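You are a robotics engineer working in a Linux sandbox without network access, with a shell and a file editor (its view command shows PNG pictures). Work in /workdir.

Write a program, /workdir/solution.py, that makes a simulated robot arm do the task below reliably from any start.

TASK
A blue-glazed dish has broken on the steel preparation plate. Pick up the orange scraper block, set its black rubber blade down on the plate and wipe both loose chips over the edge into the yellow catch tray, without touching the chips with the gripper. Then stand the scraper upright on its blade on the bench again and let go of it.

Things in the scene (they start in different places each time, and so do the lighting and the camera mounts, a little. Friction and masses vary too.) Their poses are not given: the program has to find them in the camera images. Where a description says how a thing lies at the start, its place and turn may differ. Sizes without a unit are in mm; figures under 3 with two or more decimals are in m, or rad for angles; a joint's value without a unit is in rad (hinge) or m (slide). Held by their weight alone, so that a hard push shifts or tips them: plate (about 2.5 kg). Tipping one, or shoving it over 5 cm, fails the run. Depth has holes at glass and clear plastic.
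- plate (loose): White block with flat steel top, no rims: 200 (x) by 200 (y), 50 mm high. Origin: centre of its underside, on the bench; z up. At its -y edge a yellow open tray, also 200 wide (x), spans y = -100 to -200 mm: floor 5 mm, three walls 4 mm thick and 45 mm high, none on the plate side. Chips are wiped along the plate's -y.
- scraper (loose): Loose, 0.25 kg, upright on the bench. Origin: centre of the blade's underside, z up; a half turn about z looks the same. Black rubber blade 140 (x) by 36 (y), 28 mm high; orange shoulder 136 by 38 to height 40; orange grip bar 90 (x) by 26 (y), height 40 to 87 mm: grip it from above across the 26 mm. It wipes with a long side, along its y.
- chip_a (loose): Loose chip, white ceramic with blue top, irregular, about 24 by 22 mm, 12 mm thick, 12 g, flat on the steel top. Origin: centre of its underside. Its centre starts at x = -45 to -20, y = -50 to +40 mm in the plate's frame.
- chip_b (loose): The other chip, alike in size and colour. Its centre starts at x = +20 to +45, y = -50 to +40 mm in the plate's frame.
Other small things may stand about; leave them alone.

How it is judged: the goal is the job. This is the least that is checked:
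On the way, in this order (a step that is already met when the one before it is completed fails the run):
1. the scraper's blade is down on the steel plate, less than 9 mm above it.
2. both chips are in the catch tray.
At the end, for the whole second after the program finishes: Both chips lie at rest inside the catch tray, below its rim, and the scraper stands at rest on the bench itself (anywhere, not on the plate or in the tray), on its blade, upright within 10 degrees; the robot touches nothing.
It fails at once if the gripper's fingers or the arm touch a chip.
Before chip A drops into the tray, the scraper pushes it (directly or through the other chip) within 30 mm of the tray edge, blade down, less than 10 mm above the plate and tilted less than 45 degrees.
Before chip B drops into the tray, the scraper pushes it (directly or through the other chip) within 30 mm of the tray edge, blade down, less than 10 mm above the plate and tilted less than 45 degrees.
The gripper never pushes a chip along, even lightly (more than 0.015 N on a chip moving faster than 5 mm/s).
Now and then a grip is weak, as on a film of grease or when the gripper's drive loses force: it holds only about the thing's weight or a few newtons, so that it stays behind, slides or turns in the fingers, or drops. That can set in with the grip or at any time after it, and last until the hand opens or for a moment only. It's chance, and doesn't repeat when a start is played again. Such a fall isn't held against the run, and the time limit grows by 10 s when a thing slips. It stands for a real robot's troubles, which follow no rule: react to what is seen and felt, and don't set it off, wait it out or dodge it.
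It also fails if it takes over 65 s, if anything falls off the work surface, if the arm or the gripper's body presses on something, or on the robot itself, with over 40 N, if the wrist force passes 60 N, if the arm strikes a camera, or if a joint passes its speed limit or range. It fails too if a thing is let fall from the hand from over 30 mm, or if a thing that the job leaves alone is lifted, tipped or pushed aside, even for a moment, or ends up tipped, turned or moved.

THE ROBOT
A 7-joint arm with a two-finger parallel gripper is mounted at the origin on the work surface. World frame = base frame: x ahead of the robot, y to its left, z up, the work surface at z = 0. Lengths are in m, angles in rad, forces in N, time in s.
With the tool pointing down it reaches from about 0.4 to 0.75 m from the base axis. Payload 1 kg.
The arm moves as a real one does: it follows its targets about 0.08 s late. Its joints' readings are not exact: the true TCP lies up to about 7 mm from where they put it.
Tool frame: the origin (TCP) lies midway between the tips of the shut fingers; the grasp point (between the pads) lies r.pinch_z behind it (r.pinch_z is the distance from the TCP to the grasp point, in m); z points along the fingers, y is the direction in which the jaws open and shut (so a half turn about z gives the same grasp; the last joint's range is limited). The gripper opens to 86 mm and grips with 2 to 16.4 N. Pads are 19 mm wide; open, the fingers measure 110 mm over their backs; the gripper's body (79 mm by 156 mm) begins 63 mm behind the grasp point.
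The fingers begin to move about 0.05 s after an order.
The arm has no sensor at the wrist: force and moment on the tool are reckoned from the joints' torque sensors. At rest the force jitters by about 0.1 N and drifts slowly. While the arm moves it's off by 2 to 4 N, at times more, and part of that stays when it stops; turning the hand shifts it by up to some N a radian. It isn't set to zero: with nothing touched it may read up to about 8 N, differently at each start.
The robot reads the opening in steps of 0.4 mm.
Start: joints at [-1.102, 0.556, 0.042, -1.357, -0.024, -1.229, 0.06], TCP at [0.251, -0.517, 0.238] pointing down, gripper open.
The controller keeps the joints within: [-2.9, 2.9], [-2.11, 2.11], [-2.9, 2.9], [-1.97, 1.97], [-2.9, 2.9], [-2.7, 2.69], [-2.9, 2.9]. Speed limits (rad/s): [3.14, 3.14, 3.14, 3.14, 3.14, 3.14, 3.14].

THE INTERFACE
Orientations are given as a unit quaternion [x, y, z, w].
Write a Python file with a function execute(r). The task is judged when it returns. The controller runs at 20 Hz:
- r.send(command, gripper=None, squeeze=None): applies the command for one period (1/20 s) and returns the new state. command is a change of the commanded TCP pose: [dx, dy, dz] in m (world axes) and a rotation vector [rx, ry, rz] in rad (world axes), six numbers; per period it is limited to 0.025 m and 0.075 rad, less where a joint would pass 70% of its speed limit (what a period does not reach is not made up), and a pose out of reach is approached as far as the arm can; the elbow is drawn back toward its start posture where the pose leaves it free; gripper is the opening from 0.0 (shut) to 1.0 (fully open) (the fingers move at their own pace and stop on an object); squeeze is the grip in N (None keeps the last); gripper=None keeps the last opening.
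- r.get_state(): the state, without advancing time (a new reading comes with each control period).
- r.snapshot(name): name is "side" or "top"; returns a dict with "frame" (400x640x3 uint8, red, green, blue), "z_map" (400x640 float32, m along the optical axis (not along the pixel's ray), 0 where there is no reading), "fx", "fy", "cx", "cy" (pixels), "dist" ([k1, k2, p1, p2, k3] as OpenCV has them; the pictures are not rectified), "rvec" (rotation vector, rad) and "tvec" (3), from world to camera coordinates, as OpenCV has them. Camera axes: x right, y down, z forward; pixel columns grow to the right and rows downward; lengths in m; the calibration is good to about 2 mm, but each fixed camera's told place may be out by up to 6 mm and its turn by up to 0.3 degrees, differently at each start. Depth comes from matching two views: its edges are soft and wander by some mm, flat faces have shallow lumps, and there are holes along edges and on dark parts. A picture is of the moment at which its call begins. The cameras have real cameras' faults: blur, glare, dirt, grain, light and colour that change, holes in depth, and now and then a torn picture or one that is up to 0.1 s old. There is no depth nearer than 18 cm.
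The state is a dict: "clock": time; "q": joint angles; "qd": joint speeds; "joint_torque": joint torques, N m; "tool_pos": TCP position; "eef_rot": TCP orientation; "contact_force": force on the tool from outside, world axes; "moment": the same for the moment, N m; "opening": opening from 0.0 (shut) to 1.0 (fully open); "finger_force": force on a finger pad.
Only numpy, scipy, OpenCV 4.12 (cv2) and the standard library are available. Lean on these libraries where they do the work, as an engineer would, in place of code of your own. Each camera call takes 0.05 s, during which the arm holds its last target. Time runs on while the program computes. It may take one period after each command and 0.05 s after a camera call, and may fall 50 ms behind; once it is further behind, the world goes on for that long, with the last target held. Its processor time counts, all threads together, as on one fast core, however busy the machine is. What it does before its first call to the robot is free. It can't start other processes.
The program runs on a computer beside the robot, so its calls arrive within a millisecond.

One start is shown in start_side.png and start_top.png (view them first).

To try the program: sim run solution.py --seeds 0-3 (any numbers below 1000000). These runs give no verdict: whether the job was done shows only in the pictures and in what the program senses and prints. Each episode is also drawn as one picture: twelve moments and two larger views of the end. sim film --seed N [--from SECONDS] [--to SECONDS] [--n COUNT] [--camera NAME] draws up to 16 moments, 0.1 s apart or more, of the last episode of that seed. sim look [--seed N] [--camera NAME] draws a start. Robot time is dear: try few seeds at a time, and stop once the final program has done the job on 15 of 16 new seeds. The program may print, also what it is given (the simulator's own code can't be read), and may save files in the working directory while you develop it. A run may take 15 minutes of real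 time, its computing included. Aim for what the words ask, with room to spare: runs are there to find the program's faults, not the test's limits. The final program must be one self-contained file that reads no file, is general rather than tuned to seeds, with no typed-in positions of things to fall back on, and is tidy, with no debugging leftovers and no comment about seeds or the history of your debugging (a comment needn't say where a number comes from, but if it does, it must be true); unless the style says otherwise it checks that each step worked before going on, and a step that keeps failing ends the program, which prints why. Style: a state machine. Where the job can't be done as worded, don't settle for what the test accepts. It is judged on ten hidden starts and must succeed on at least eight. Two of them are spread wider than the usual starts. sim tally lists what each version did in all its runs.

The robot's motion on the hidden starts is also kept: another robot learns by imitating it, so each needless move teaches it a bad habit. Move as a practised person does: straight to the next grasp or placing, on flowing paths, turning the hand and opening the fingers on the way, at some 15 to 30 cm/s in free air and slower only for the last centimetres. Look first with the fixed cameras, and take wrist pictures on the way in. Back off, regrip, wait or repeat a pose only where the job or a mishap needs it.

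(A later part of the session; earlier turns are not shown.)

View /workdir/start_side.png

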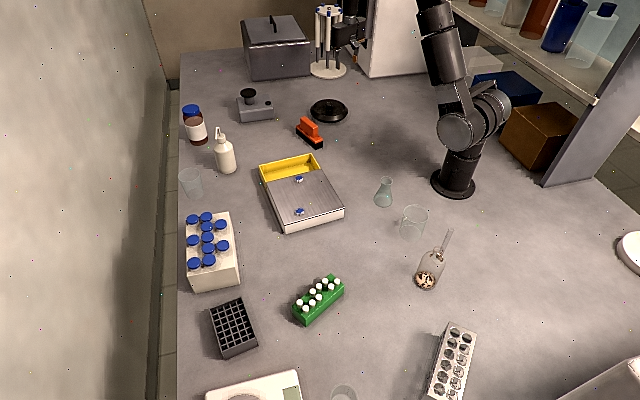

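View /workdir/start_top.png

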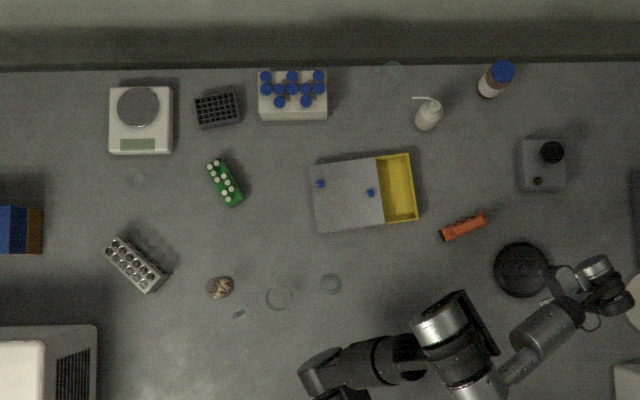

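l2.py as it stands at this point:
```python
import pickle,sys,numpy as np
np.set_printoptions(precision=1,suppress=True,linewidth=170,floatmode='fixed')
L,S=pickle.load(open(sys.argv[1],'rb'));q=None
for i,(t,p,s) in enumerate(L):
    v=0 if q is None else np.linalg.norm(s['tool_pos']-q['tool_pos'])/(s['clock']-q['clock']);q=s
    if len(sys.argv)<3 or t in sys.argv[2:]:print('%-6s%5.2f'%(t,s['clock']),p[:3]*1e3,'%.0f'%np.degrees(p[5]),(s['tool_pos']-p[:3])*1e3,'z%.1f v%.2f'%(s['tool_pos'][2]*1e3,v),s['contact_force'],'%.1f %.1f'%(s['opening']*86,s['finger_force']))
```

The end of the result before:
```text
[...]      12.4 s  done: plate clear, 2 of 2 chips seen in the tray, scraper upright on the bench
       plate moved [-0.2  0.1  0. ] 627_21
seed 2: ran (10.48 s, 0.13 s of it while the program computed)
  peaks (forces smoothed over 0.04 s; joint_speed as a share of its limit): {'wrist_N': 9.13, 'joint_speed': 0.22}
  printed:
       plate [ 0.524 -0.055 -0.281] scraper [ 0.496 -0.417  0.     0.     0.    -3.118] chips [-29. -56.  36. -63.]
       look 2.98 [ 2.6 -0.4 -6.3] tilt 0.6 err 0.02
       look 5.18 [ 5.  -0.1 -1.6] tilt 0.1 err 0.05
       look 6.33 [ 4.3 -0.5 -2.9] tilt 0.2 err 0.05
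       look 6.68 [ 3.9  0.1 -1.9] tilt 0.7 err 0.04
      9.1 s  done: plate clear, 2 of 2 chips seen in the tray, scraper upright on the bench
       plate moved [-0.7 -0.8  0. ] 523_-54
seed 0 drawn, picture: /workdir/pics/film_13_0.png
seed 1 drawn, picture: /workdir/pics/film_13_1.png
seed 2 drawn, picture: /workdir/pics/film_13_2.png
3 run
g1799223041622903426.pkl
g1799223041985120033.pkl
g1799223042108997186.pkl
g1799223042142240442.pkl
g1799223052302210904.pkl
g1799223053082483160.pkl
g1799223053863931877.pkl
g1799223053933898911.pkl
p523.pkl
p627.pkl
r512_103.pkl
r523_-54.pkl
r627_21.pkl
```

```bash
cd /workdir; python3 l2.py data/r512_103.pkl | tail -n +30; python3 l2.py data/r627_21.pkl | sed -n 48,125p
```

View /workdir/pics/film_13_1.png

```text
reach  1.73 [ 424.5 -244.9  103.6] -59 [ 2.6  1.9 18.5] z122.1 v0.22 [ 1.3  2.4 -1.4] 66.0 0.0
reach  1.78 [ 424.5 -244.9   91.6] -59 [ 3.5  2.4 19.3] z110.9 v0.22 [0.3 1.9 0.1] 66.0 0.0
reach  1.83 [ 424.5 -244.9   81.9] -59 [ 3.1  1.8 16.9] z98.7 v0.24 [ 0.7  1.3 -1.2] 66.0 0.0
reach  1.88 [ 424.5 -244.9   73.8] -59 [ 1.5  1.6 13.4] z87.2 v0.23 [ 0.2  1.3 -2.6] 66.0 0.0
reach  1.93 [ 424.5 -244.9   65.8] -59 [ 0.8  1.4 12.1] z77.9 v0.19 [ 0.4  1.7 -1.6] 66.0 0.0
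reach  1.98 [ 424.5 -244.9   58.8] -59 [ 1.5  1.0 11.6] z70.3 v0.15 [ 1.2  1.8 -1.6] 66.0 0.0
reach  2.03 [ 424.5 -244.9   54.0] -59 [2.0 0.8 9.2] z63.1 v0.14 [ 0.6  1.9 -2.0] 66.0 0.0
reach  2.08 [ 424.5 -244.9   51.5] -59 [1.3 1.3 5.4] z56.9 v0.13 [-0.2  1.1 -2.4] 66.0 0.0
reach  2.13 [ 424.5 -244.9   51.0] -59 [0.5 1.3 2.0] z53.0 v0.08 [-0.1  1.8 -3.5] 66.0 0.0
grip   2.18 [ 424.5 -244.9   51.0] -59 [0.3 0.8 0.7] z51.7 v0.03 [ 0.1  2.1 -2.7] 66.0 0.0
grip   2.23 [ 424.5 -244.9   51.0] -59 [0.6 0.2 1.0] z52.0 v0.02 [-0.5  2.0 -2.3] 62.1 0.0
grip   2.28 [ 424.5 -244.9   51.0] -59 [ 0.5 -0.0  1.3] z52.3 v0.01 [-0.8  2.0 -1.7] 54.6 0.0
grip   2.33 [ 424.5 -244.9   51.0] -59 [0.1 0.2 1.1] z52.1 v0.01 [-0.3  2.1 -2.3] 46.3 0.0
grip   2.38 [ 424.5 -244.9   51.0] -59 [-0.2  0.3  1.1] z52.1 v0.00 [-0.5  1.9 -2.7] 37.3 0.0
grip   2.43 [ 424.5 -244.9   51.0] -59 [-0.9 -0.3  1.2] z52.2 v0.02 [-1.9  0.6 -0.2] 28.4 0.6
grip   2.48 [ 424.5 -244.9   51.0] -59 [-1.0 -0.4  1.1] z52.1 v0.00 [-0.8  1.8  0.8] 26.6 15.8
grip   2.53 [ 424.5 -244.9   51.0] -59 [-0.9 -0.3  1.1] z52.1 v0.00 [-0.9  0.6  0.9] 26.6 15.9
carry  2.58 [ 424.5 -244.9   52.1] -59 [-0.9 -0.4 -0.1] z52.1 v0.00 [-0.4  1.3  2.9] 26.6 15.8
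carry  2.63 [ 424.5 -244.9   55.5] -59 [-1.0 -0.4 -3.4] z52.1 v0.00 [0.0 0.7 0.7] 26.6 15.9
carry  2.68 [ 424.5 -244.9   61.1] -59 [-1.1  0.0 -8.9] z52.2 v0.01 [ 1.4 -0.7 -4.3] 26.6 15.9
carry  2.73 [ 424.5 -244.9   68.8] -59 [ -3.7   2.7 -15.1] z53.6 v0.08 [ 0.4  0.7 -7.0] 26.6 15.9
carry  2.78 [ 424.5 -244.9   76.0] -59 [ -5.9   4.4 -16.4] z59.6 v0.13 [-1.4  3.0 -6.2] 26.6 15.9
carry  2.83 [ 424.5 -244.9   80.9] -59 [ -4.0   3.0 -12.6] z68.3 v0.18 [-0.1  1.3 -3.3] 26.6 15.9
carry  2.98 [ 424.9 -243.2   85.0] -59 [-0.6 -1.2 -5.0] z79.9 v0.08 [ 1.9  1.5 -4.0] 26.6 15.9
carry  3.03 [ 426.0 -238.4   89.2] -59 [-4.2 -4.2 -8.9] z80.3 v0.06 [ 1.2  1.0 -6.5] 26.6 15.9
carry  3.08 [ 427.7 -231.0   93.4] -58 [-6.7 -9.0 -8.9] z84.5 v0.10 [-0.9  0.5 -5.6] 26.6 15.9
carry  3.13 [ 429.9 -221.3   97.7] -57 [ -4.2 -14.6  -6.8] z91.0 v0.18 [-0.5 -2.1 -4.4] 26.6 15.9
carry  3.18 [ 432.6 -209.5  102.1] -56 [ -1.0 -18.3  -4.8] z97.3 v0.24 [ 0.6 -1.1 -3.2] 26.6 15.9
carry  3.23 [ 435.4 -197.1  106.3] -55 [ -0.6 -19.5  -3.7] z102.6 v0.26 [ 1.0  0.1 -3.3] 26.6 15.9
carry  3.28 [ 438.2 -184.5  110.0] -54 [ -1.9 -19.6  -3.0] z107.0 v0.27 [-1.0  1.5 -3.5] 26.6 15.9
carry  3.33 [ 441.1 -171.9  113.3] -53 [ -2.7 -19.9  -2.4] z110.9 v0.26 [-1.0  1.2 -3.7] 26.6 15.9
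carry  3.38 [ 444.0 -159.1  116.3] -52 [ -2.2 -19.9  -1.8] z114.6 v0.27 [ 0.0  1.1 -3.2] 26.6 15.9
carry  3.43 [ 446.9 -146.3  119.0] -50 [ -1.7 -19.5  -1.1] z117.9 v0.28 [-1.4  0.9 -4.5] 26.6 15.9
carry  3.48 [ 449.8 -133.5  121.3] -49 [ -1.7 -19.3  -0.6] z120.7 v0.27 [-1.4  1.7 -3.2] 26.6 15.9
carry  3.53 [ 452.8 -120.6  123.4] -48 [ -1.8 -19.3  -0.2] z123.1 v0.27 [-1.4  2.0 -4.3] 26.6 15.9
carry  3.58 [ 455.7 -107.6  125.1] -47 [ -1.8 -19.4   0.2] z125.3 v0.27 [-1.1  1.0 -3.7] 26.6 15.9
carry  3.63 [458.7 -94.7 126.6] -46 [ -1.8 -19.3   0.6] z127.1 v0.27 [-0.9 -0.1 -4.3] 26.6 15.9
carry  3.68 [461.6 -81.7 127.9] -45 [ -1.7 -19.2   0.9] z128.7 v0.27 [-1.4  1.6 -3.6] 26.6 15.9
carry  3.73 [464.6 -68.7 129.0] -43 [ -2.0 -19.1   0.9] z129.9 v0.27 [-1.0  1.5 -4.7] 26.6 15.9
carry  3.78 [467.5 -55.7 129.9] -42 [ -3.1 -19.0   0.7] z130.6 v0.27 [-1.5  0.4 -3.2] 26.6 15.9
carry  3.83 [470.5 -42.7 130.7] -41 [ -4.7 -18.8   0.1] z130.8 v0.27 [-2.1  0.5 -3.2] 26.6 15.9
carry  3.88 [473.4 -29.6 131.3] -40 [ -6.3 -18.7  -0.3] z131.0 v0.26 [-1.8  0.4 -4.0] 26.6 15.9
carry  3.93 [476.4 -16.6 131.7] -39 [ -6.6 -18.9  -0.1] z131.6 v0.26 [-4.0  1.6 -4.3] 26.6 15.9
carry  3.98 [479.4  -3.6 132.0] -37 [ -6.0 -19.1   1.2] z133.2 v0.27 [-2.7  1.3 -3.2] 26.6 15.9
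carry  4.03 [482.3   9.5 132.1] -36 [ -5.3 -19.1   2.7] z134.8 v0.27 [-2.8  1.3 -3.6] 26.6 15.9
carry  4.08 [485.3  22.5 132.1] -35 [ -4.9 -19.1   4.2] z136.3 v0.27 [-2.3  0.5 -3.6] 26.6 15.9
carry  4.13 [488.2  35.5 132.1] -34 [ -4.6 -19.1   4.8] z136.8 v0.27 [-2.1 -0.3 -3.3] 26.6 15.9
carry  4.18 [491.2  48.6 132.1] -33 [ -4.7 -19.2   4.7] z136.8 v0.27 [-3.3  0.8 -4.4] 26.6 15.9
carry  4.23 [494.2  61.6 132.1] -31 [ -5.0 -19.3   4.6] z136.7 v0.26 [-2.7 -0.8 -3.6] 26.6 15.9
carry  4.28 [497.1  74.7 132.1] -30 [ -5.0 -19.4   4.6] z136.7 v0.27 [-3.5  0.6 -4.6] 26.6 15.9
carry  4.33 [500.1  87.7 132.1] -29 [ -4.9 -19.3   4.6] z136.7 v0.27 [-4.3  0.5 -4.4] 26.6 15.9
carry  4.38 [503.1 100.7 132.1] -28 [ -4.9 -19.4   4.6] z136.7 v0.27 [-4.5 -0.1 -4.2] 26.6 15.9
carry  4.43 [506.0 113.8 132.1] -27 [ -4.9 -19.5   4.6] z136.7 v0.27 [-3.1  1.2 -3.5] 26.6 15.9
carry  4.48 [509.0 126.8 132.1] -25 [ -4.9 -19.5   4.5] z136.6 v0.27 [-4.3  1.1 -2.6] 26.6 15.9
carry  4.53 [511.9 139.8 132.1] -24 [ -4.9 -19.5   4.5] z136.6 v0.27 [-4.0  0.0 -3.4] 26.6 15.9
carry  4.58 [514.9 152.9 131.8] -23 [ -4.9 -19.6   4.8] z136.5 v0.27 [-4.1 -0.1 -3.4] 26.6 15.9
carry  4.63 [517.7 165.3 130.9] -22 [ -4.7 -19.0   5.4] z136.3 v0.27 [-5.1  0.3 -3.6] 26.6 15.9
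carry  4.68 [520.1 175.7 129.5] -21 [ -3.9 -16.4   6.3] z135.8 v0.27 [-4.4 -0.1 -3.1] 26.6 15.9
carry  4.73 [521.9 183.8 127.5] -20 [ -3.0 -12.3   7.1] z134.6 v0.25 [-4.2  0.7 -3.6] 26.6 15.9
carry  4.78 [523.2 189.4 124.6] -20 [-2.4 -8.1  8.0] z132.6 v0.21 [-5.3  0.8 -3.3] 26.6 15.9
carry  4.83 [523.8 191.8 121.0] -20 [-1.3 -3.5  8.6] z129.6 v0.16 [-3.9  1.3 -3.2] 26.6 15.9
carry  4.88 [523.8 191.9 116.3] -20 [-1.0 -0.1  9.1] z125.4 v0.11 [-4.5  1.3 -3.0] 26.6 15.9
carry  4.93 [523.8 191.9 111.6] -20 [-1.4  0.9  8.6] z120.2 v0.11 [-5.4  1.0 -4.3] 26.6 15.9
carry  4.98 [523.8 191.9 109.1] -20 [0.1 1.7 6.2] z115.4 v0.10 [-5.3 -0.5 -4.5] 26.6 15.9
carry  5.03 [523.8 191.9 107.9] -20 [1.9 2.3 4.0] z111.9 v0.08 [-3.6  0.5 -3.8] 26.6 15.9
carry  5.08 [523.8 191.9 106.6] -20 [1.4 1.3 3.2] z109.8 v0.05 [-4.8 -0.0 -3.3] 26.6 15.9
carry  5.13 [523.8 191.9 105.4] -20 [1.2 0.0 3.1] z108.5 v0.04 [-5.4 -0.5 -3.4] 26.6 15.9
carry  5.18 [523.8 191.9 104.1] -20 [ 1.9 -0.7  3.3] z107.4 v0.03 [-5.5 -1.0 -2.8] 26.6 15.9
carry  5.23 [523.8 191.9 102.9] -20 [ 2.0 -0.8  3.4] z106.3 v0.02 [-5.0 -0.7 -2.3] 26.6 15.9
carry  5.28 [523.8 191.9 101.6] -20 [ 1.4 -0.6  3.2] z104.8 v0.03 [-5.0 -0.7 -3.1] 26.6 15.9
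carry  5.33 [523.8 191.9 100.4] -20 [ 0.9 -0.3  2.8] z103.2 v0.03 [-5.1  0.3 -4.1] 26.6 15.9
carry  5.38 [523.8 191.9  99.1] -20 [ 0.6 -0.2  2.6] z101.7 v0.03 [-4.7  0.7 -2.9] 26.6 15.9
carry  5.43 [523.8 191.9  97.9] -20 [ 0.7 -0.3  3.5] z101.4 v0.01 [-6.7 -0.0  3.5] 26.6 15.9
wipe   5.48 [523.8 191.9 103.8] -20 [ 0.7 -0.3 -2.4] z101.4 v0.00 [-7.1 -0.4  6.6] 26.6 15.9
wipe   5.58 [523.8 191.9 103.8] -20 [ 0.6 -0.4 -2.4] z101.4 v0.00 [-4.2  0.1  3.6] 26.6 15.8
wipe   5.63 [523.8 191.9 103.8] -20 [ 0.6 -0.4 -2.4] z101.4 v0.00 [-3.5  0.1  2.2] 26.6 15.8
wipe   5.68 [523.8 191.9 103.8] -20 [ 0.5 -0.4 -2.4] z101.5 v0.00 [-2.6 -0.0  0.7] 26.6 15.8
wipe   5.73 [523.8 191.9 103.8] -20 [ 0.2 -0.5 -2.3] z101.5 v0.01 [-2.2  0.0  0.4] 26.6 15.8
wipe   5.78 [523.8 191.9 103.8] -20 [-0.7 -0.7 -2.3] z101.5 v0.02 [-3.2  0.5 -0.9] 26.6 15.8
wipe   5.83 [523.2 190.9 103.8] -20 [-0.7  0.3 -2.2] z101.6 v0.01 [-3.6  0.9 -1.6] 26.6 15.9
wipe   5.88 [521.7 187.9 103.7] -20 [ 0.6  3.2 -2.2] z101.6 v0.00 [-3.3  1.1 -1.6] 26.6 15.8
wipe   5.93 [519.3 182.9 103.8] -20 [ 2.1  7.2 -2.1] z101.7 v0.03 [-3.8  1.0 -3.5] 26.6 15.9
wipe   5.98 [516.4 176.5 103.7] -20 [ 2.8 10.9 -1.8] z101.9 v0.07 [-4.1  2.0 -3.2] 26.6 15.9
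wipe   6.03 [513.6 170.0 103.5] -20 [ 2.0 12.3 -1.2] z102.3 v0.12 [-4.6  2.3 -4.1] 26.6 15.9
wipe   6.08 [511.0 163.6 103.3] -20 [ 1.7 11.4 -0.6] z102.7 v0.16 [-5.1  1.9 -5.1] 26.6 15.9
wipe   6.13 [508.4 157.1 103.1] -20 [2.2 9.6 0.1] z103.2 v0.17 [-5.0 -0.6 -4.4] 26.6 15.9
wipe   6.18 [505.9 150.5 102.8] -20 [2.8 8.3 0.6] z103.4 v0.16 [-3.8 -0.2 -3.7] 26.6 15.9
wipe   6.23 [503.4 144.0 102.6] -20 [2.9 8.1 0.8] z103.4 v0.14 [-4.3 -0.9 -4.1] 26.6 15.9
wipe   6.28 [500.9 137.4 102.6] -20 [2.8 8.5 0.6] z103.3 v0.13 [-4.5  0.9 -4.5] 26.6 15.9
wipe   6.33 [498.5 130.9 102.7] -20 [2.8 8.7 0.5] z103.2 v0.14 [-4.0  1.3 -3.9] 26.6 15.9
wipe   6.38 [496.1 124.3 102.8] -20 [2.9 8.5 0.6] z103.3 v0.14 [-4.1  0.3 -3.1] 26.6 15.9
wipe   6.43 [493.7 117.7 102.7] -20 [3.1 8.1 0.8] z103.5 v0.15 [-4.4  0.3 -3.4] 26.6 15.9
wipe   6.48 [491.4 111.1 102.6] -20 [3.3 8.0 1.0] z103.6 v0.14 [-4.5  0.4 -2.9] 26.6 15.9
wipe   6.53 [489.0 104.5 102.5] -20 [3.3 8.0 1.0] z103.5 v0.14 [-4.4 -0.2 -3.9] 26.6 15.9
wipe   6.58 [486.7  97.9 102.6] -20 [3.2 8.1 0.8] z103.4 v0.14 [-4.6  1.4 -3.6] 26.6 15.9
wipe   6.63 [484.4  91.3 102.7] -20 [3.1 8.1 0.6] z103.3 v0.14 [-4.7  1.0 -3.5] 26.6 15.9
wipe   6.68 [482.0  84.7 102.7] -20 [3.1 8.0 0.6] z103.4 v0.14 [-4.5  1.3 -4.1] 26.6 15.9
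wipe   6.73 [479.7  78.1 102.7] -20 [3.2 8.0 0.8] z103.4 v0.14 [-4.1  0.4 -4.3] 26.6 15.9
wipe   6.78 [477.3  71.5 102.6] -20 [3.2 8.0 0.9] z103.5 v0.14 [-5.8  0.1 -3.5] 26.6 15.9
wipe   6.83 [475.0  64.9 102.6] -20 [3.3 8.0 0.8] z103.4 v0.14 [-4.7  0.6 -4.8] 26.6 15.9
wipe   6.88 [472.6  58.4 102.6] -20 [3.2 8.1 0.7] z103.4 v0.14 [-4.0  1.4 -3.5] 26.6 15.9
wipe   6.93 [470.3  51.8 102.7] -20 [3.2 8.1 0.7] z103.4 v0.14 [-4.4  0.8 -3.3] 26.6 15.9
wipe   6.98 [468.0  45.2 102.7] -20 [3.2 8.1 0.7] z103.4 v0.14 [-5.4  0.7 -4.2] 26.6 15.9
wipe   7.03 [465.6  38.6 102.6] -20 [3.2 8.1 0.8] z103.5 v0.14 [-4.2 -0.6 -5.0] 26.6 15.9
wipe   7.08 [463.5  32.5 102.6] -20 [3.1 7.5 0.9] z103.5 v0.14 [-4.5  0.8 -3.7] 26.6 15.9
wipe   7.13 [462.0  28.5 102.6] -20 [2.2 5.0 1.0] z103.5 v0.14 [-4.8  0.9 -3.0] 26.6 15.9
wipe   7.18 [461.4  26.7 102.6] -20 [0.7 1.0 1.0] z103.6 v0.12 [-4.7 -0.5 -3.5] 26.2 16.2
wipe   7.23 [461.3  26.5 102.5] -20 [-0.2 -2.0  1.0] z103.5 v0.07 [-3.8  0.0 -4.5] 26.2 16.2
wipe   7.28 [461.3  26.5 102.6] -20 [-0.1 -2.0  0.9] z103.4 v0.00 [-3.5 -0.1 -4.6] 26.2 16.3
stow   7.38 [461.3  26.5 103.7] -20 [ 0.1 -0.4 -0.2] z103.5 v0.02 [-3.8 -0.2 -4.4] 26.2 16.3
stow   7.43 [461.3  26.5 107.1] -20 [-0.1 -1.6 -3.7] z103.4 v0.02 [-3.4 -1.1 -5.2] 26.2 16.3
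stow   7.48 [461.3  26.5 112.7] -20 [-1.8 -2.4 -8.1] z104.6 v0.04 [-2.4 -0.8 -5.8] 26.2 16.3
stow   7.53 [461.3  26.5 120.4] -20 [ -4.9  -2.4 -11.9] z108.5 v0.10 [-4.4  0.5 -5.2] 26.2 16.3
stow   7.58 [461.3  26.5 127.3] -20 [ -4.8  -1.8 -12.0] z115.3 v0.14 [-4.5  0.5 -5.5] 26.2 16.3
stow   7.63 [461.3  26.5 132.1] -20 [-2.5 -1.6 -8.3] z123.8 v0.17 [-4.5  1.0 -3.7] 26.2 16.3
stow   7.73 [460.9  25.3 135.1] -20 [ 0.6 -0.3 -1.3] z133.8 v0.10 [-3.4  0.8 -3.5] 26.2 16.3
stow   7.78 [459.5  20.8 137.0] -20 [ 0.7  4.3 -2.8] z134.2 v0.03 [-3.2  2.0 -5.5] 26.2 16.3
stow   7.83 [457.3  13.9 137.8] -20 [ 0.4 10.2 -2.3] z135.4 v0.06 [-5.4  1.6 -4.1] 26.2 16.3
stow   7.88 [454.4   4.7 137.7] -20 [ 4.2 15.6  0.3] z138.0 v0.09 [-5.1  2.4 -3.2] 26.2 16.3
stow   7.93 [450.8  -6.5 136.8] -20 [ 8.7 18.4  3.2] z139.9 v0.17 [-2.0  2.1 -3.5] 26.2 16.3
stow   7.98 [446.7 -19.5 135.2] -20 [ 9.1 19.9  4.5] z139.6 v0.24 [-4.1  0.7 -2.4] 26.2 16.3
stow   8.03 [442.5 -32.7 133.1] -20 [ 8.1 20.3  4.7] z137.8 v0.28 [-4.1  1.1 -3.5] 26.2 16.3
stow   8.08 [438.3 -45.9 131.0] -20 [ 7.8 19.8  4.7] z135.8 v0.29 [-4.3  1.3 -3.8] 26.2 16.3
stow   8.13 [434.1 -59.1 128.9] -20 [ 7.8 19.1  4.8] z133.8 v0.29 [-4.6 -0.1 -3.9] 26.2 16.3
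stow   8.18 [429.9 -72.3 126.6] -20 [ 7.9 18.9  5.5] z132.1 v0.28 [-4.4 -0.3 -3.7] 26.2 16.3
stow   8.23 [425.8 -85.4 123.9] -20 [ 8.2 18.8  7.0] z130.9 v0.27 [-5.4 -0.7 -3.1] 26.2 16.3
stow   8.28 [421.7 -98.3 120.4] -20 [ 9.0 18.4  9.4] z129.8 v0.28 [-4.9  0.9 -2.7] 26.2 16.3
stow   8.33 [ 418.0 -109.8  116.3] -20 [ 9.5 16.6 11.3] z127.6 v0.28 [-4.3 -1.0 -1.7] 26.2 16.3
stow   8.38 [ 415.2 -118.8  111.6] -20 [ 8.5 12.8 12.2] z123.9 v0.28 [-5.6  0.3 -3.0] 26.2 16.3
stow   8.43 [ 413.3 -124.8  106.3] -20 [ 6.6  8.0 13.1] z119.4 v0.25 [-5.1 -1.6 -3.1] 26.2 16.3
stow   8.48 [ 411.9 -129.1   99.3] -20 [ 5.5  4.6 14.9] z114.2 v0.19 [-4.2 -1.7 -3.0] 26.2 16.3
stow   8.53 [ 410.8 -132.6   91.0] -20 [ 5.7  3.4 17.0] z108.1 v0.15 [-4.2  0.5 -3.2] 26.2 16.3
stow   8.58 [ 410.2 -134.4   83.3] -20 [ 6.1  2.3 17.1] z100.4 v0.16 [-4.4 -0.2 -3.8] 26.2 16.3
stow   8.63 [ 410.0 -135.0   75.3] -20 [ 5.4  0.8 16.5] z91.8 v0.18 [-5.1 -0.6 -4.0] 26.2 16.3
stow   8.68 [ 410.0 -135.0   67.7] -20 [ 4.3 -1.0 16.0] z83.6 v0.17 [-5.3 -0.2 -4.1] 26.2 16.3
stow   8.73 [ 410.0 -135.0   62.0] -20 [ 4.0 -2.3 13.7] z75.7 v0.16 [-3.7 -0.4 -4.0] 26.2 16.3
stow   8.78 [ 410.0 -135.0   58.6] -20 [ 3.8 -1.9 10.1] z68.7 v0.14 [-4.0 -0.4 -4.0] 26.2 16.3
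stow   8.83 [ 410.0 -135.0   57.1] -20 [ 3.4 -1.1  6.5] z63.6 v0.10 [-4.7  0.6 -4.3] 26.2 16.3
stow   8.88 [ 410.0 -135.0   55.9] -20 [ 2.7 -0.7  4.7] z60.6 v0.06 [-4.7  1.0 -4.3] 26.2 16.3
stow   8.93 [ 410.0 -135.0   54.6] -20 [ 2.3 -1.0  4.5] z59.2 v0.03 [-5.2  0.1 -3.5] 26.2 16.3
stow   8.98 [ 410.0 -135.0   53.4] -20 [ 2.4 -1.3  4.6] z57.9 v0.03 [-5.1 -0.8 -2.7] 26.2 16.3
stow   9.03 [ 410.0 -135.0   52.1] -20 [ 2.3 -1.2  4.3] z56.4 v0.03 [-5.2 -1.2 -3.2] 26.2 16.3
stow   9.08 [ 410.0 -135.0   50.9] -20 [ 1.8 -0.8  3.8] z54.7 v0.04 [-6.0 -0.9 -3.3] 26.2 16.3
stow   9.13 [ 410.0 -135.0   49.6] -20 [ 1.3 -0.6  3.4] z53.0 v0.04 [-5.5 -0.3 -3.5] 26.2 16.3
stow   9.18 [ 410.0 -135.0   48.4] -20 [ 1.9 -0.9  3.5] z51.9 v0.03 [-4.5 -0.2  0.5] 26.2 16.4
stow   9.23 [ 411.9 -135.9   51.9] -20 [ 0.1 -0.3 -0.3] z51.7 v0.01 [-5.3  0.7  8.9] 26.2 16.4
stow   9.28 [ 411.9 -135.9   51.9] -20 [-1.6 -0.0 -1.1] z50.8 v0.04 [-4.8 -0.1  0.2] 30.1 0.0
stow   9.33 [ 411.9 -135.9   51.9] -20 [-3.5  0.6 -1.3] z50.6 v0.04 [-5.0  0.4 -1.1] 37.3 0.0
stow   9.38 [ 411.9 -135.9   51.9] -20 [-2.3  0.2 -0.5] z51.4 v0.03 [-3.8  0.3 -1.4] 45.9 0.0
stow   9.43 [ 411.9 -135.9   51.9] -20 [-1.3  0.2 -0.6] z51.3 v0.02 [-4.6 -0.2 -1.9] 54.9 0.0
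stow   9.48 [ 411.9 -135.9   53.1] -20 [-1.7  0.4 -1.7] z51.3 v0.01 [-4.3 -0.3 -2.3] 62.1 0.0
stow   9.53 [ 411.9 -135.9   56.4] -20 [-1.8  0.3 -4.6] z51.8 v0.01 [-4.0 -0.6 -2.1] 64.6 0.0
stow   9.58 [ 411.9 -135.9   62.1] -20 [-2.5  0.7 -9.4] z52.7 v0.02 [-4.7 -0.3 -2.6] 65.7 0.0
stow   9.63 [ 411.9 -135.9   69.9] -20 [ -3.7   1.1 -13.3] z56.6 v0.08 [-5.4 -0.0 -3.4] 65.7 0.0
stow   9.68 [ 411.9 -135.9   80.1] -20 [ -3.3   0.8 -15.9] z64.2 v0.15 [-4.6 -1.1 -2.7] 66.0 0.0
stow   9.73 [ 411.9 -135.9   92.3] -20 [ -2.6   0.5 -18.4] z73.9 v0.20 [-3.6 -0.4 -2.5] 66.0 0.0
stow   9.78 [ 411.9 -135.9  103.7] -20 [ -2.6   0.6 -18.3] z85.4 v0.23 [-5.1 -1.0 -2.2] 66.0 0.0
stow   9.83 [ 411.9 -135.9  112.8] -20 [ -1.9   0.5 -14.9] z97.8 v0.25 [-4.0  0.5 -0.7] 66.0 0.0
stow   9.88 [ 411.9 -135.9  119.6] -20 [ -0.6   0.1 -10.8] z108.8 v0.22 [-5.1 -0.9 -0.4] 66.0 0.0
stow   9.93 [ 411.9 -135.9  124.2] -20 [-0.2 -0.0 -7.3] z116.9 v0.16 [-5.3 -0.7  0.2] 66.0 0.0
stow   9.98 [ 411.9 -135.9  126.5] -20 [-0.4  0.0 -4.1] z122.4 v0.11 [-5.0 -1.3 -0.8] 66.0 0.0
stow  10.03 [ 411.9 -135.9  126.9] -20 [-0.4  0.1 -1.3] z125.6 v0.06 [-6.0  0.1 -1.7] 66.0 0.0
reach  2.62 [ 435.3 -336.1   56.7] 60 [0.7 0.8 9.2] z65.9 v0.15 [-0.4  7.0  0.2] 66.0 0.0
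reach  2.67 [ 435.3 -336.1   52.8] 60 [1.0 1.1 6.2] z58.9 v0.14 [-1.3  6.4 -0.1] 66.0 0.0
reach  2.72 [ 435.3 -336.1   51.2] 60 [0.0 1.2 2.3] z53.5 v0.11 [-1.4  8.1 -0.9] 66.0 0.0
reach  2.77 [ 435.3 -336.1   51.0] 60 [-0.8  0.4 -0.1] z50.9 v0.06 [-1.8  7.1 -0.6] 66.0 0.0
grip   2.82 [ 435.3 -336.1   51.0] 60 [-1.1 -0.1 -0.5] z50.5 v0.01 [-1.6  7.4 -0.2] 66.0 0.0
grip   2.87 [ 435.3 -336.1   51.0] 60 [-1.7  0.4 -0.3] z50.7 v0.02 [-1.9  7.5  0.6] 62.1 0.0
grip   2.92 [ 435.3 -336.1   51.0] 60 [-2.0  1.2 -0.5] z50.5 v0.02 [-2.0  7.2 -0.1] 54.6 0.0
grip   2.97 [ 435.3 -336.1   51.0] 60 [-2.2  1.7 -0.5] z50.5 v0.01 [-2.6  7.6  0.0] 46.3 0.0
grip   3.02 [ 435.3 -336.1   51.0] 60 [-1.6  1.1  0.2] z51.2 v0.02 [-2.0  7.3  0.9] 37.3 0.0
grip   3.07 [ 435.3 -336.1   51.0] 60 [-0.8  0.3  0.6] z51.6 v0.02 [-1.7  7.4  1.3] 28.0 0.0
grip   3.12 [ 435.3 -336.1   51.0] 60 [-0.8  0.4  0.6] z51.6 v0.00 [-2.1  7.8  0.8] 26.2 16.3
grip   3.17 [ 435.3 -336.1   51.0] 60 [-0.7  0.3  0.6] z51.6 v0.00 [-2.4  7.8  1.6] 26.2 16.3
carry  3.22 [ 435.3 -336.1   52.1] 60 [-0.7  0.3 -0.6] z51.6 v0.00 [-2.3  7.9  1.6] 26.2 16.3
carry  3.27 [ 435.3 -336.1   55.5] 60 [-1.0  0.5 -3.9] z51.6 v0.01 [-4.0  7.9  0.8] 26.2 15.4
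carry  3.32 [ 435.3 -336.1   61.1] 60 [-0.9  0.7 -9.0] z52.1 v0.01 [-2.3  7.1 -0.8] 26.2 13.5
carry  3.37 [ 435.3 -336.1   68.8] 60 [ -0.7   1.3 -14.4] z54.4 v0.05 [-1.1  7.3 -2.1] 26.2 13.3
carry  3.42 [ 435.3 -336.1   75.8] 60 [ -1.1   1.8 -15.0] z60.9 v0.13 [-0.7  7.6 -2.0] 26.2 13.2
carry  3.47 [ 435.3 -336.1   80.6] 60 [ -1.0   1.2 -10.6] z70.0 v0.18 [-1.2  7.1 -0.1] 26.2 13.2
halt   3.62 [ 436.3 -337.3   81.7] 60 [ 0.2 -0.0  0.3] z82.0 v0.08 [-0.5  7.5  0.9] 25.5 13.2
regrip 3.67 [ 436.0 -337.0   81.3] 60 [-0.8  0.4  0.3] z81.6 v0.03 [-2.0  8.4 -0.8] 25.8 13.2
regrip 3.72 [ 435.7 -336.7   78.8] 60 [-0.1 -0.5  3.3] z82.2 v0.02 [-1.3  7.6 -1.5] 25.5 13.2
regrip 3.77 [ 435.6 -336.5   75.9] 60 [ 0.2 -1.0  6.9] z82.7 v0.01 [-1.8  8.9 -0.1] 25.5 13.3
regrip 3.82 [ 435.5 -336.4   72.9] 60 [ 1.1 -1.7  9.1] z81.9 v0.03 [-2.2  9.2  1.4] 25.5 13.2
regrip 3.87 [ 435.4 -336.3   69.9] 60 [ 2.2 -2.3  9.2] z79.1 v0.06 [-2.1  7.9  2.9] 25.8 13.2
regrip 3.92 [ 435.4 -336.2   66.9] 60 [ 0.9 -1.6  8.1] z75.0 v0.09 [-3.0  8.4  3.1] 26.2 13.2
regrip 3.97 [ 435.4 -336.2   63.9] 60 [ 0.3 -1.3  7.1] z71.0 v0.08 [-3.7  8.5  2.7] 26.2 13.2
regrip 4.02 [ 435.3 -336.2   60.9] 60 [ 0.4 -1.4  6.5] z67.4 v0.07 [-4.3  8.6  2.8] 26.6 13.2
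regrip 4.07 [ 435.3 -336.2   57.9] 60 [-0.3 -0.9  5.8] z63.6 v0.08 [-4.3  9.8  1.3] 26.2 13.2
regrip 4.12 [ 435.3 -336.1   54.9] 60 [ 0.3 -1.0  5.2] z60.0 v0.07 [-2.7  8.4  1.2] 26.2 13.2
regrip 4.17 [ 435.3 -336.1   51.9] 60 [ 0.5 -0.7  4.9] z56.8 v0.07 [-3.5  8.5  1.7] 26.2 13.2
regrip 4.22 [ 435.3 -336.1   48.9] 60 [ 0.5 -0.6  4.8] z53.6 v0.06 [-3.7  7.5  1.0] 26.2 13.2
regrip 4.27 [ 435.3 -336.1   45.9] 60 [ 0.5 -0.6  4.6] z50.5 v0.06 [-3.6  8.1  1.9] 26.2 13.2
regrip 4.32 [ 435.3 -336.1   43.5] 60 [ 0.5 -0.5  4.0] z47.4 v0.06 [-3.4  8.4  2.0] 26.2 13.2
regrip 4.37 [ 435.3 -336.1   43.0] 60 [ 0.4 -0.4  1.6] z44.6 v0.06 [-4.2  8.2  0.8] 26.2 13.2
regrip 4.42 [ 435.7 -336.5   44.6] 60 [-0.1  0.3 -1.7] z42.9 v0.04 [-3.5  7.4  0.3] 26.2 13.2
regrip 4.47 [ 435.7 -336.5   44.6] 60 [ 0.9 -0.0 -1.4] z43.2 v0.02 [-2.4  6.8 -0.4] 30.1 0.0
regrip 4.52 [ 435.7 -336.5   44.6] 60 [ 1.0 -0.1 -0.5] z44.1 v0.02 [-1.7  6.2  0.3] 37.3 0.0
regrip 4.57 [ 435.7 -336.5   44.6] 60 [ 0.2  0.7 -1.1] z43.5 v0.03 [-1.2  6.9 -0.6] 45.9 0.0
regrip 4.62 [ 435.7 -336.5   44.6] 60 [-0.8  1.3 -1.3] z43.3 v0.02 [-2.2  6.6 -0.2] 54.9 0.0
reach  4.77 [ 435.9 -336.3   45.6] 60 [ 0.2 -0.2 -1.0] z44.6 v0.01 [-1.6  7.7  0.3] 65.7 0.0
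reach  4.82 [ 436.4 -335.6   48.5] 59 [-1.2 -0.4 -3.7] z44.8 v0.02 [-1.2  7.4  0.3] 65.7 0.0
reach  4.87 [ 436.7 -335.2   50.6] 59 [-1.9 -0.5 -5.0] z45.6 v0.02 [-1.0  6.4  1.1] 66.0 0.0
reach  4.92 [ 436.8 -335.1   51.0] 59 [-1.6  0.3 -4.4] z46.6 v0.03 [-1.6  6.4  0.3] 66.0 0.0
reach  4.97 [ 436.8 -335.1   51.0] 59 [-0.7  0.9 -2.9] z48.1 v0.04 [-1.2  6.0  0.3] 66.0 0.0
grip   5.02 [ 436.8 -335.1   51.0] 59 [ 0.3  0.8 -2.0] z49.0 v0.03 [-0.7  6.2  1.1] 66.0 0.0
grip   5.07 [ 436.8 -335.1   51.0] 59 [-0.1  0.5 -1.7] z49.3 v0.01 [-1.1  6.2  0.6] 62.1 0.0
grip   5.12 [ 436.8 -335.1   51.0] 59 [-0.7  0.3 -1.5] z49.5 v0.01 [-1.1  6.9  1.2] 54.6 0.0
grip   5.17 [ 436.8 -335.1   51.0] 59 [-0.7  0.1 -1.1] z49.9 v0.01 [-1.1  7.3  1.3] 46.3 0.0
grip   5.22 [ 436.8 -335.1   51.0] 59 [-0.4  0.0 -0.7] z50.3 v0.01 [-0.8  7.5  1.4] 37.3 0.0
grip   5.27 [ 436.8 -335.1   51.0] 59 [-0.1 -0.0 -0.4] z50.6 v0.01 [-1.1  7.9  1.3] 28.0 0.0
grip   5.32 [ 436.8 -335.1   51.0] 59 [-0.2  0.0 -0.3] z50.7 v0.00 [-1.1  7.4  0.3] 26.2 16.3
grip   5.37 [ 436.8 -335.1   51.0] 59 [-0.2  0.1 -0.3] z50.7 v0.00 [-0.9  7.4 -0.4] 26.2 16.3
carry  5.42 [ 436.8 -335.1   52.1] 59 [-0.4  0.3 -1.4] z50.7 v0.01 [-0.8  7.0 -1.4] 26.2 16.3
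carry  5.47 [ 436.8 -335.1   55.5] 59 [-1.0  0.9 -4.6] z50.9 v0.02 [-1.3  6.8 -2.1] 26.2 16.3
carry  5.52 [ 436.8 -335.1   61.1] 59 [-1.7  1.6 -8.6] z52.5 v0.04 [-0.8  7.2 -3.4] 26.2 16.3
carry  5.57 [ 436.8 -335.1   68.8] 59 [ -2.2   1.9 -11.6] z57.1 v0.09 [-1.1  7.4 -3.8] 26.2 16.3
carry  5.62 [ 436.8 -335.1   75.8] 59 [ -1.8   1.3 -11.1] z64.7 v0.15 [-2.8  7.0 -3.7] 26.2 16.3
carry  5.67 [ 436.8 -335.1   80.6] 59 [-0.4 -0.0 -6.9] z73.7 v0.18 [-1.7  6.7 -2.3] 26.2 16.3
carry  5.77 [ 437.3 -333.8   84.2] 59 [ 2.2 -3.8  0.8] z85.0 v0.12 [-0.5  5.3 -0.1] 26.2 16.3
carry  5.82 [ 438.9 -329.5   87.8] 58 [-0.5 -6.7 -2.6] z85.2 v0.04 [-0.1  5.0 -3.3] 26.2 16.3
carry  5.87 [ 441.5 -322.7   91.3] 58 [-5.9 -9.6 -4.8] z86.5 v0.10 [-3.8  5.9 -4.4] 26.2 16.3
carry  5.92 [ 444.9 -313.8   94.7] 57 [ -7.1 -14.4  -4.2] z90.5 v0.12 [-4.3  6.3 -2.9] 26.2 16.3
carry  5.97 [ 449.1 -302.8   98.1] 56 [ -4.2 -19.4  -2.4] z95.7 v0.21 [-1.9  4.5 -2.0] 26.2 16.3
carry  6.02 [ 453.6 -290.6  101.3] 55 [ -3.0 -20.9  -1.3] z100.0 v0.26 [ 0.2  5.5 -3.0] 26.2 16.3
carry  6.07 [ 458.3 -278.5  104.2] 53 [ -3.4 -19.4  -1.2] z103.0 v0.29 [-0.2  6.8 -2.5] 26.2 16.3
carry  6.12 [ 462.9 -266.3  107.0] 52 [ -3.3 -17.8  -1.4] z105.6 v0.30 [-1.8  6.2 -3.2] 26.2 16.3
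carry  6.17 [ 467.5 -254.1  109.9] 51 [ -2.7 -17.2  -1.3] z108.5 v0.28 [-1.5  5.5 -2.2] 26.2 16.3
carry  6.22 [ 472.1 -241.9  112.7] 50 [ -2.5 -17.2  -1.2] z111.6 v0.27 [-0.8  6.5 -2.0] 26.2 16.3
carry  6.27 [ 476.7 -229.7  115.6] 48 [ -2.6 -17.3  -1.1] z114.5 v0.27 [-1.9  6.4 -3.1] 26.2 16.3
carry  6.32 [ 481.4 -217.5  118.4] 47 [ -2.7 -17.1  -1.1] z117.3 v0.27 [-1.1  7.0 -2.4] 26.2 16.3
carry  6.37 [ 486.0 -205.3  121.1] 46 [ -2.9 -16.9  -1.1] z120.0 v0.27 [ 0.1  5.2 -3.2] 26.2 16.3
carry  6.42 [ 490.7 -193.0  123.5] 45 [ -3.7 -16.4  -1.1] z122.3 v0.27 [-0.1  6.5 -2.5] 26.2 16.3
carry  6.47 [ 495.3 -180.7  125.5] 44 [ -5.2 -15.9  -1.4] z124.1 v0.27 [ 0.5  5.4 -3.3] 26.2 16.3
carry  6.52 [ 500.0 -168.4  127.2] 42 [ -6.7 -15.4  -1.6] z125.6 v0.26 [-0.7  6.0 -2.3] 26.2 16.3
carry  6.57 [ 504.7 -156.0  128.6] 41 [ -7.1 -15.5  -1.4] z127.2 v0.26 [ 0.2  6.6 -3.1] 26.2 16.3
carry  6.62 [ 509.4 -143.6  129.6] 40 [ -6.7 -15.7  -0.7] z128.9 v0.27 [ 0.1  5.9 -2.2] 26.2 16.3
carry  6.67 [ 514.1 -131.1  130.3] 39 [ -6.5 -15.7   0.1] z130.4 v0.27 [-0.3  6.0 -1.6] 26.2 16.3
carry  6.72 [ 518.8 -118.7  130.6] 37 [ -6.5 -15.6   1.6] z132.2 v0.27 [ 0.1  5.4 -3.5] 26.2 16.3
```

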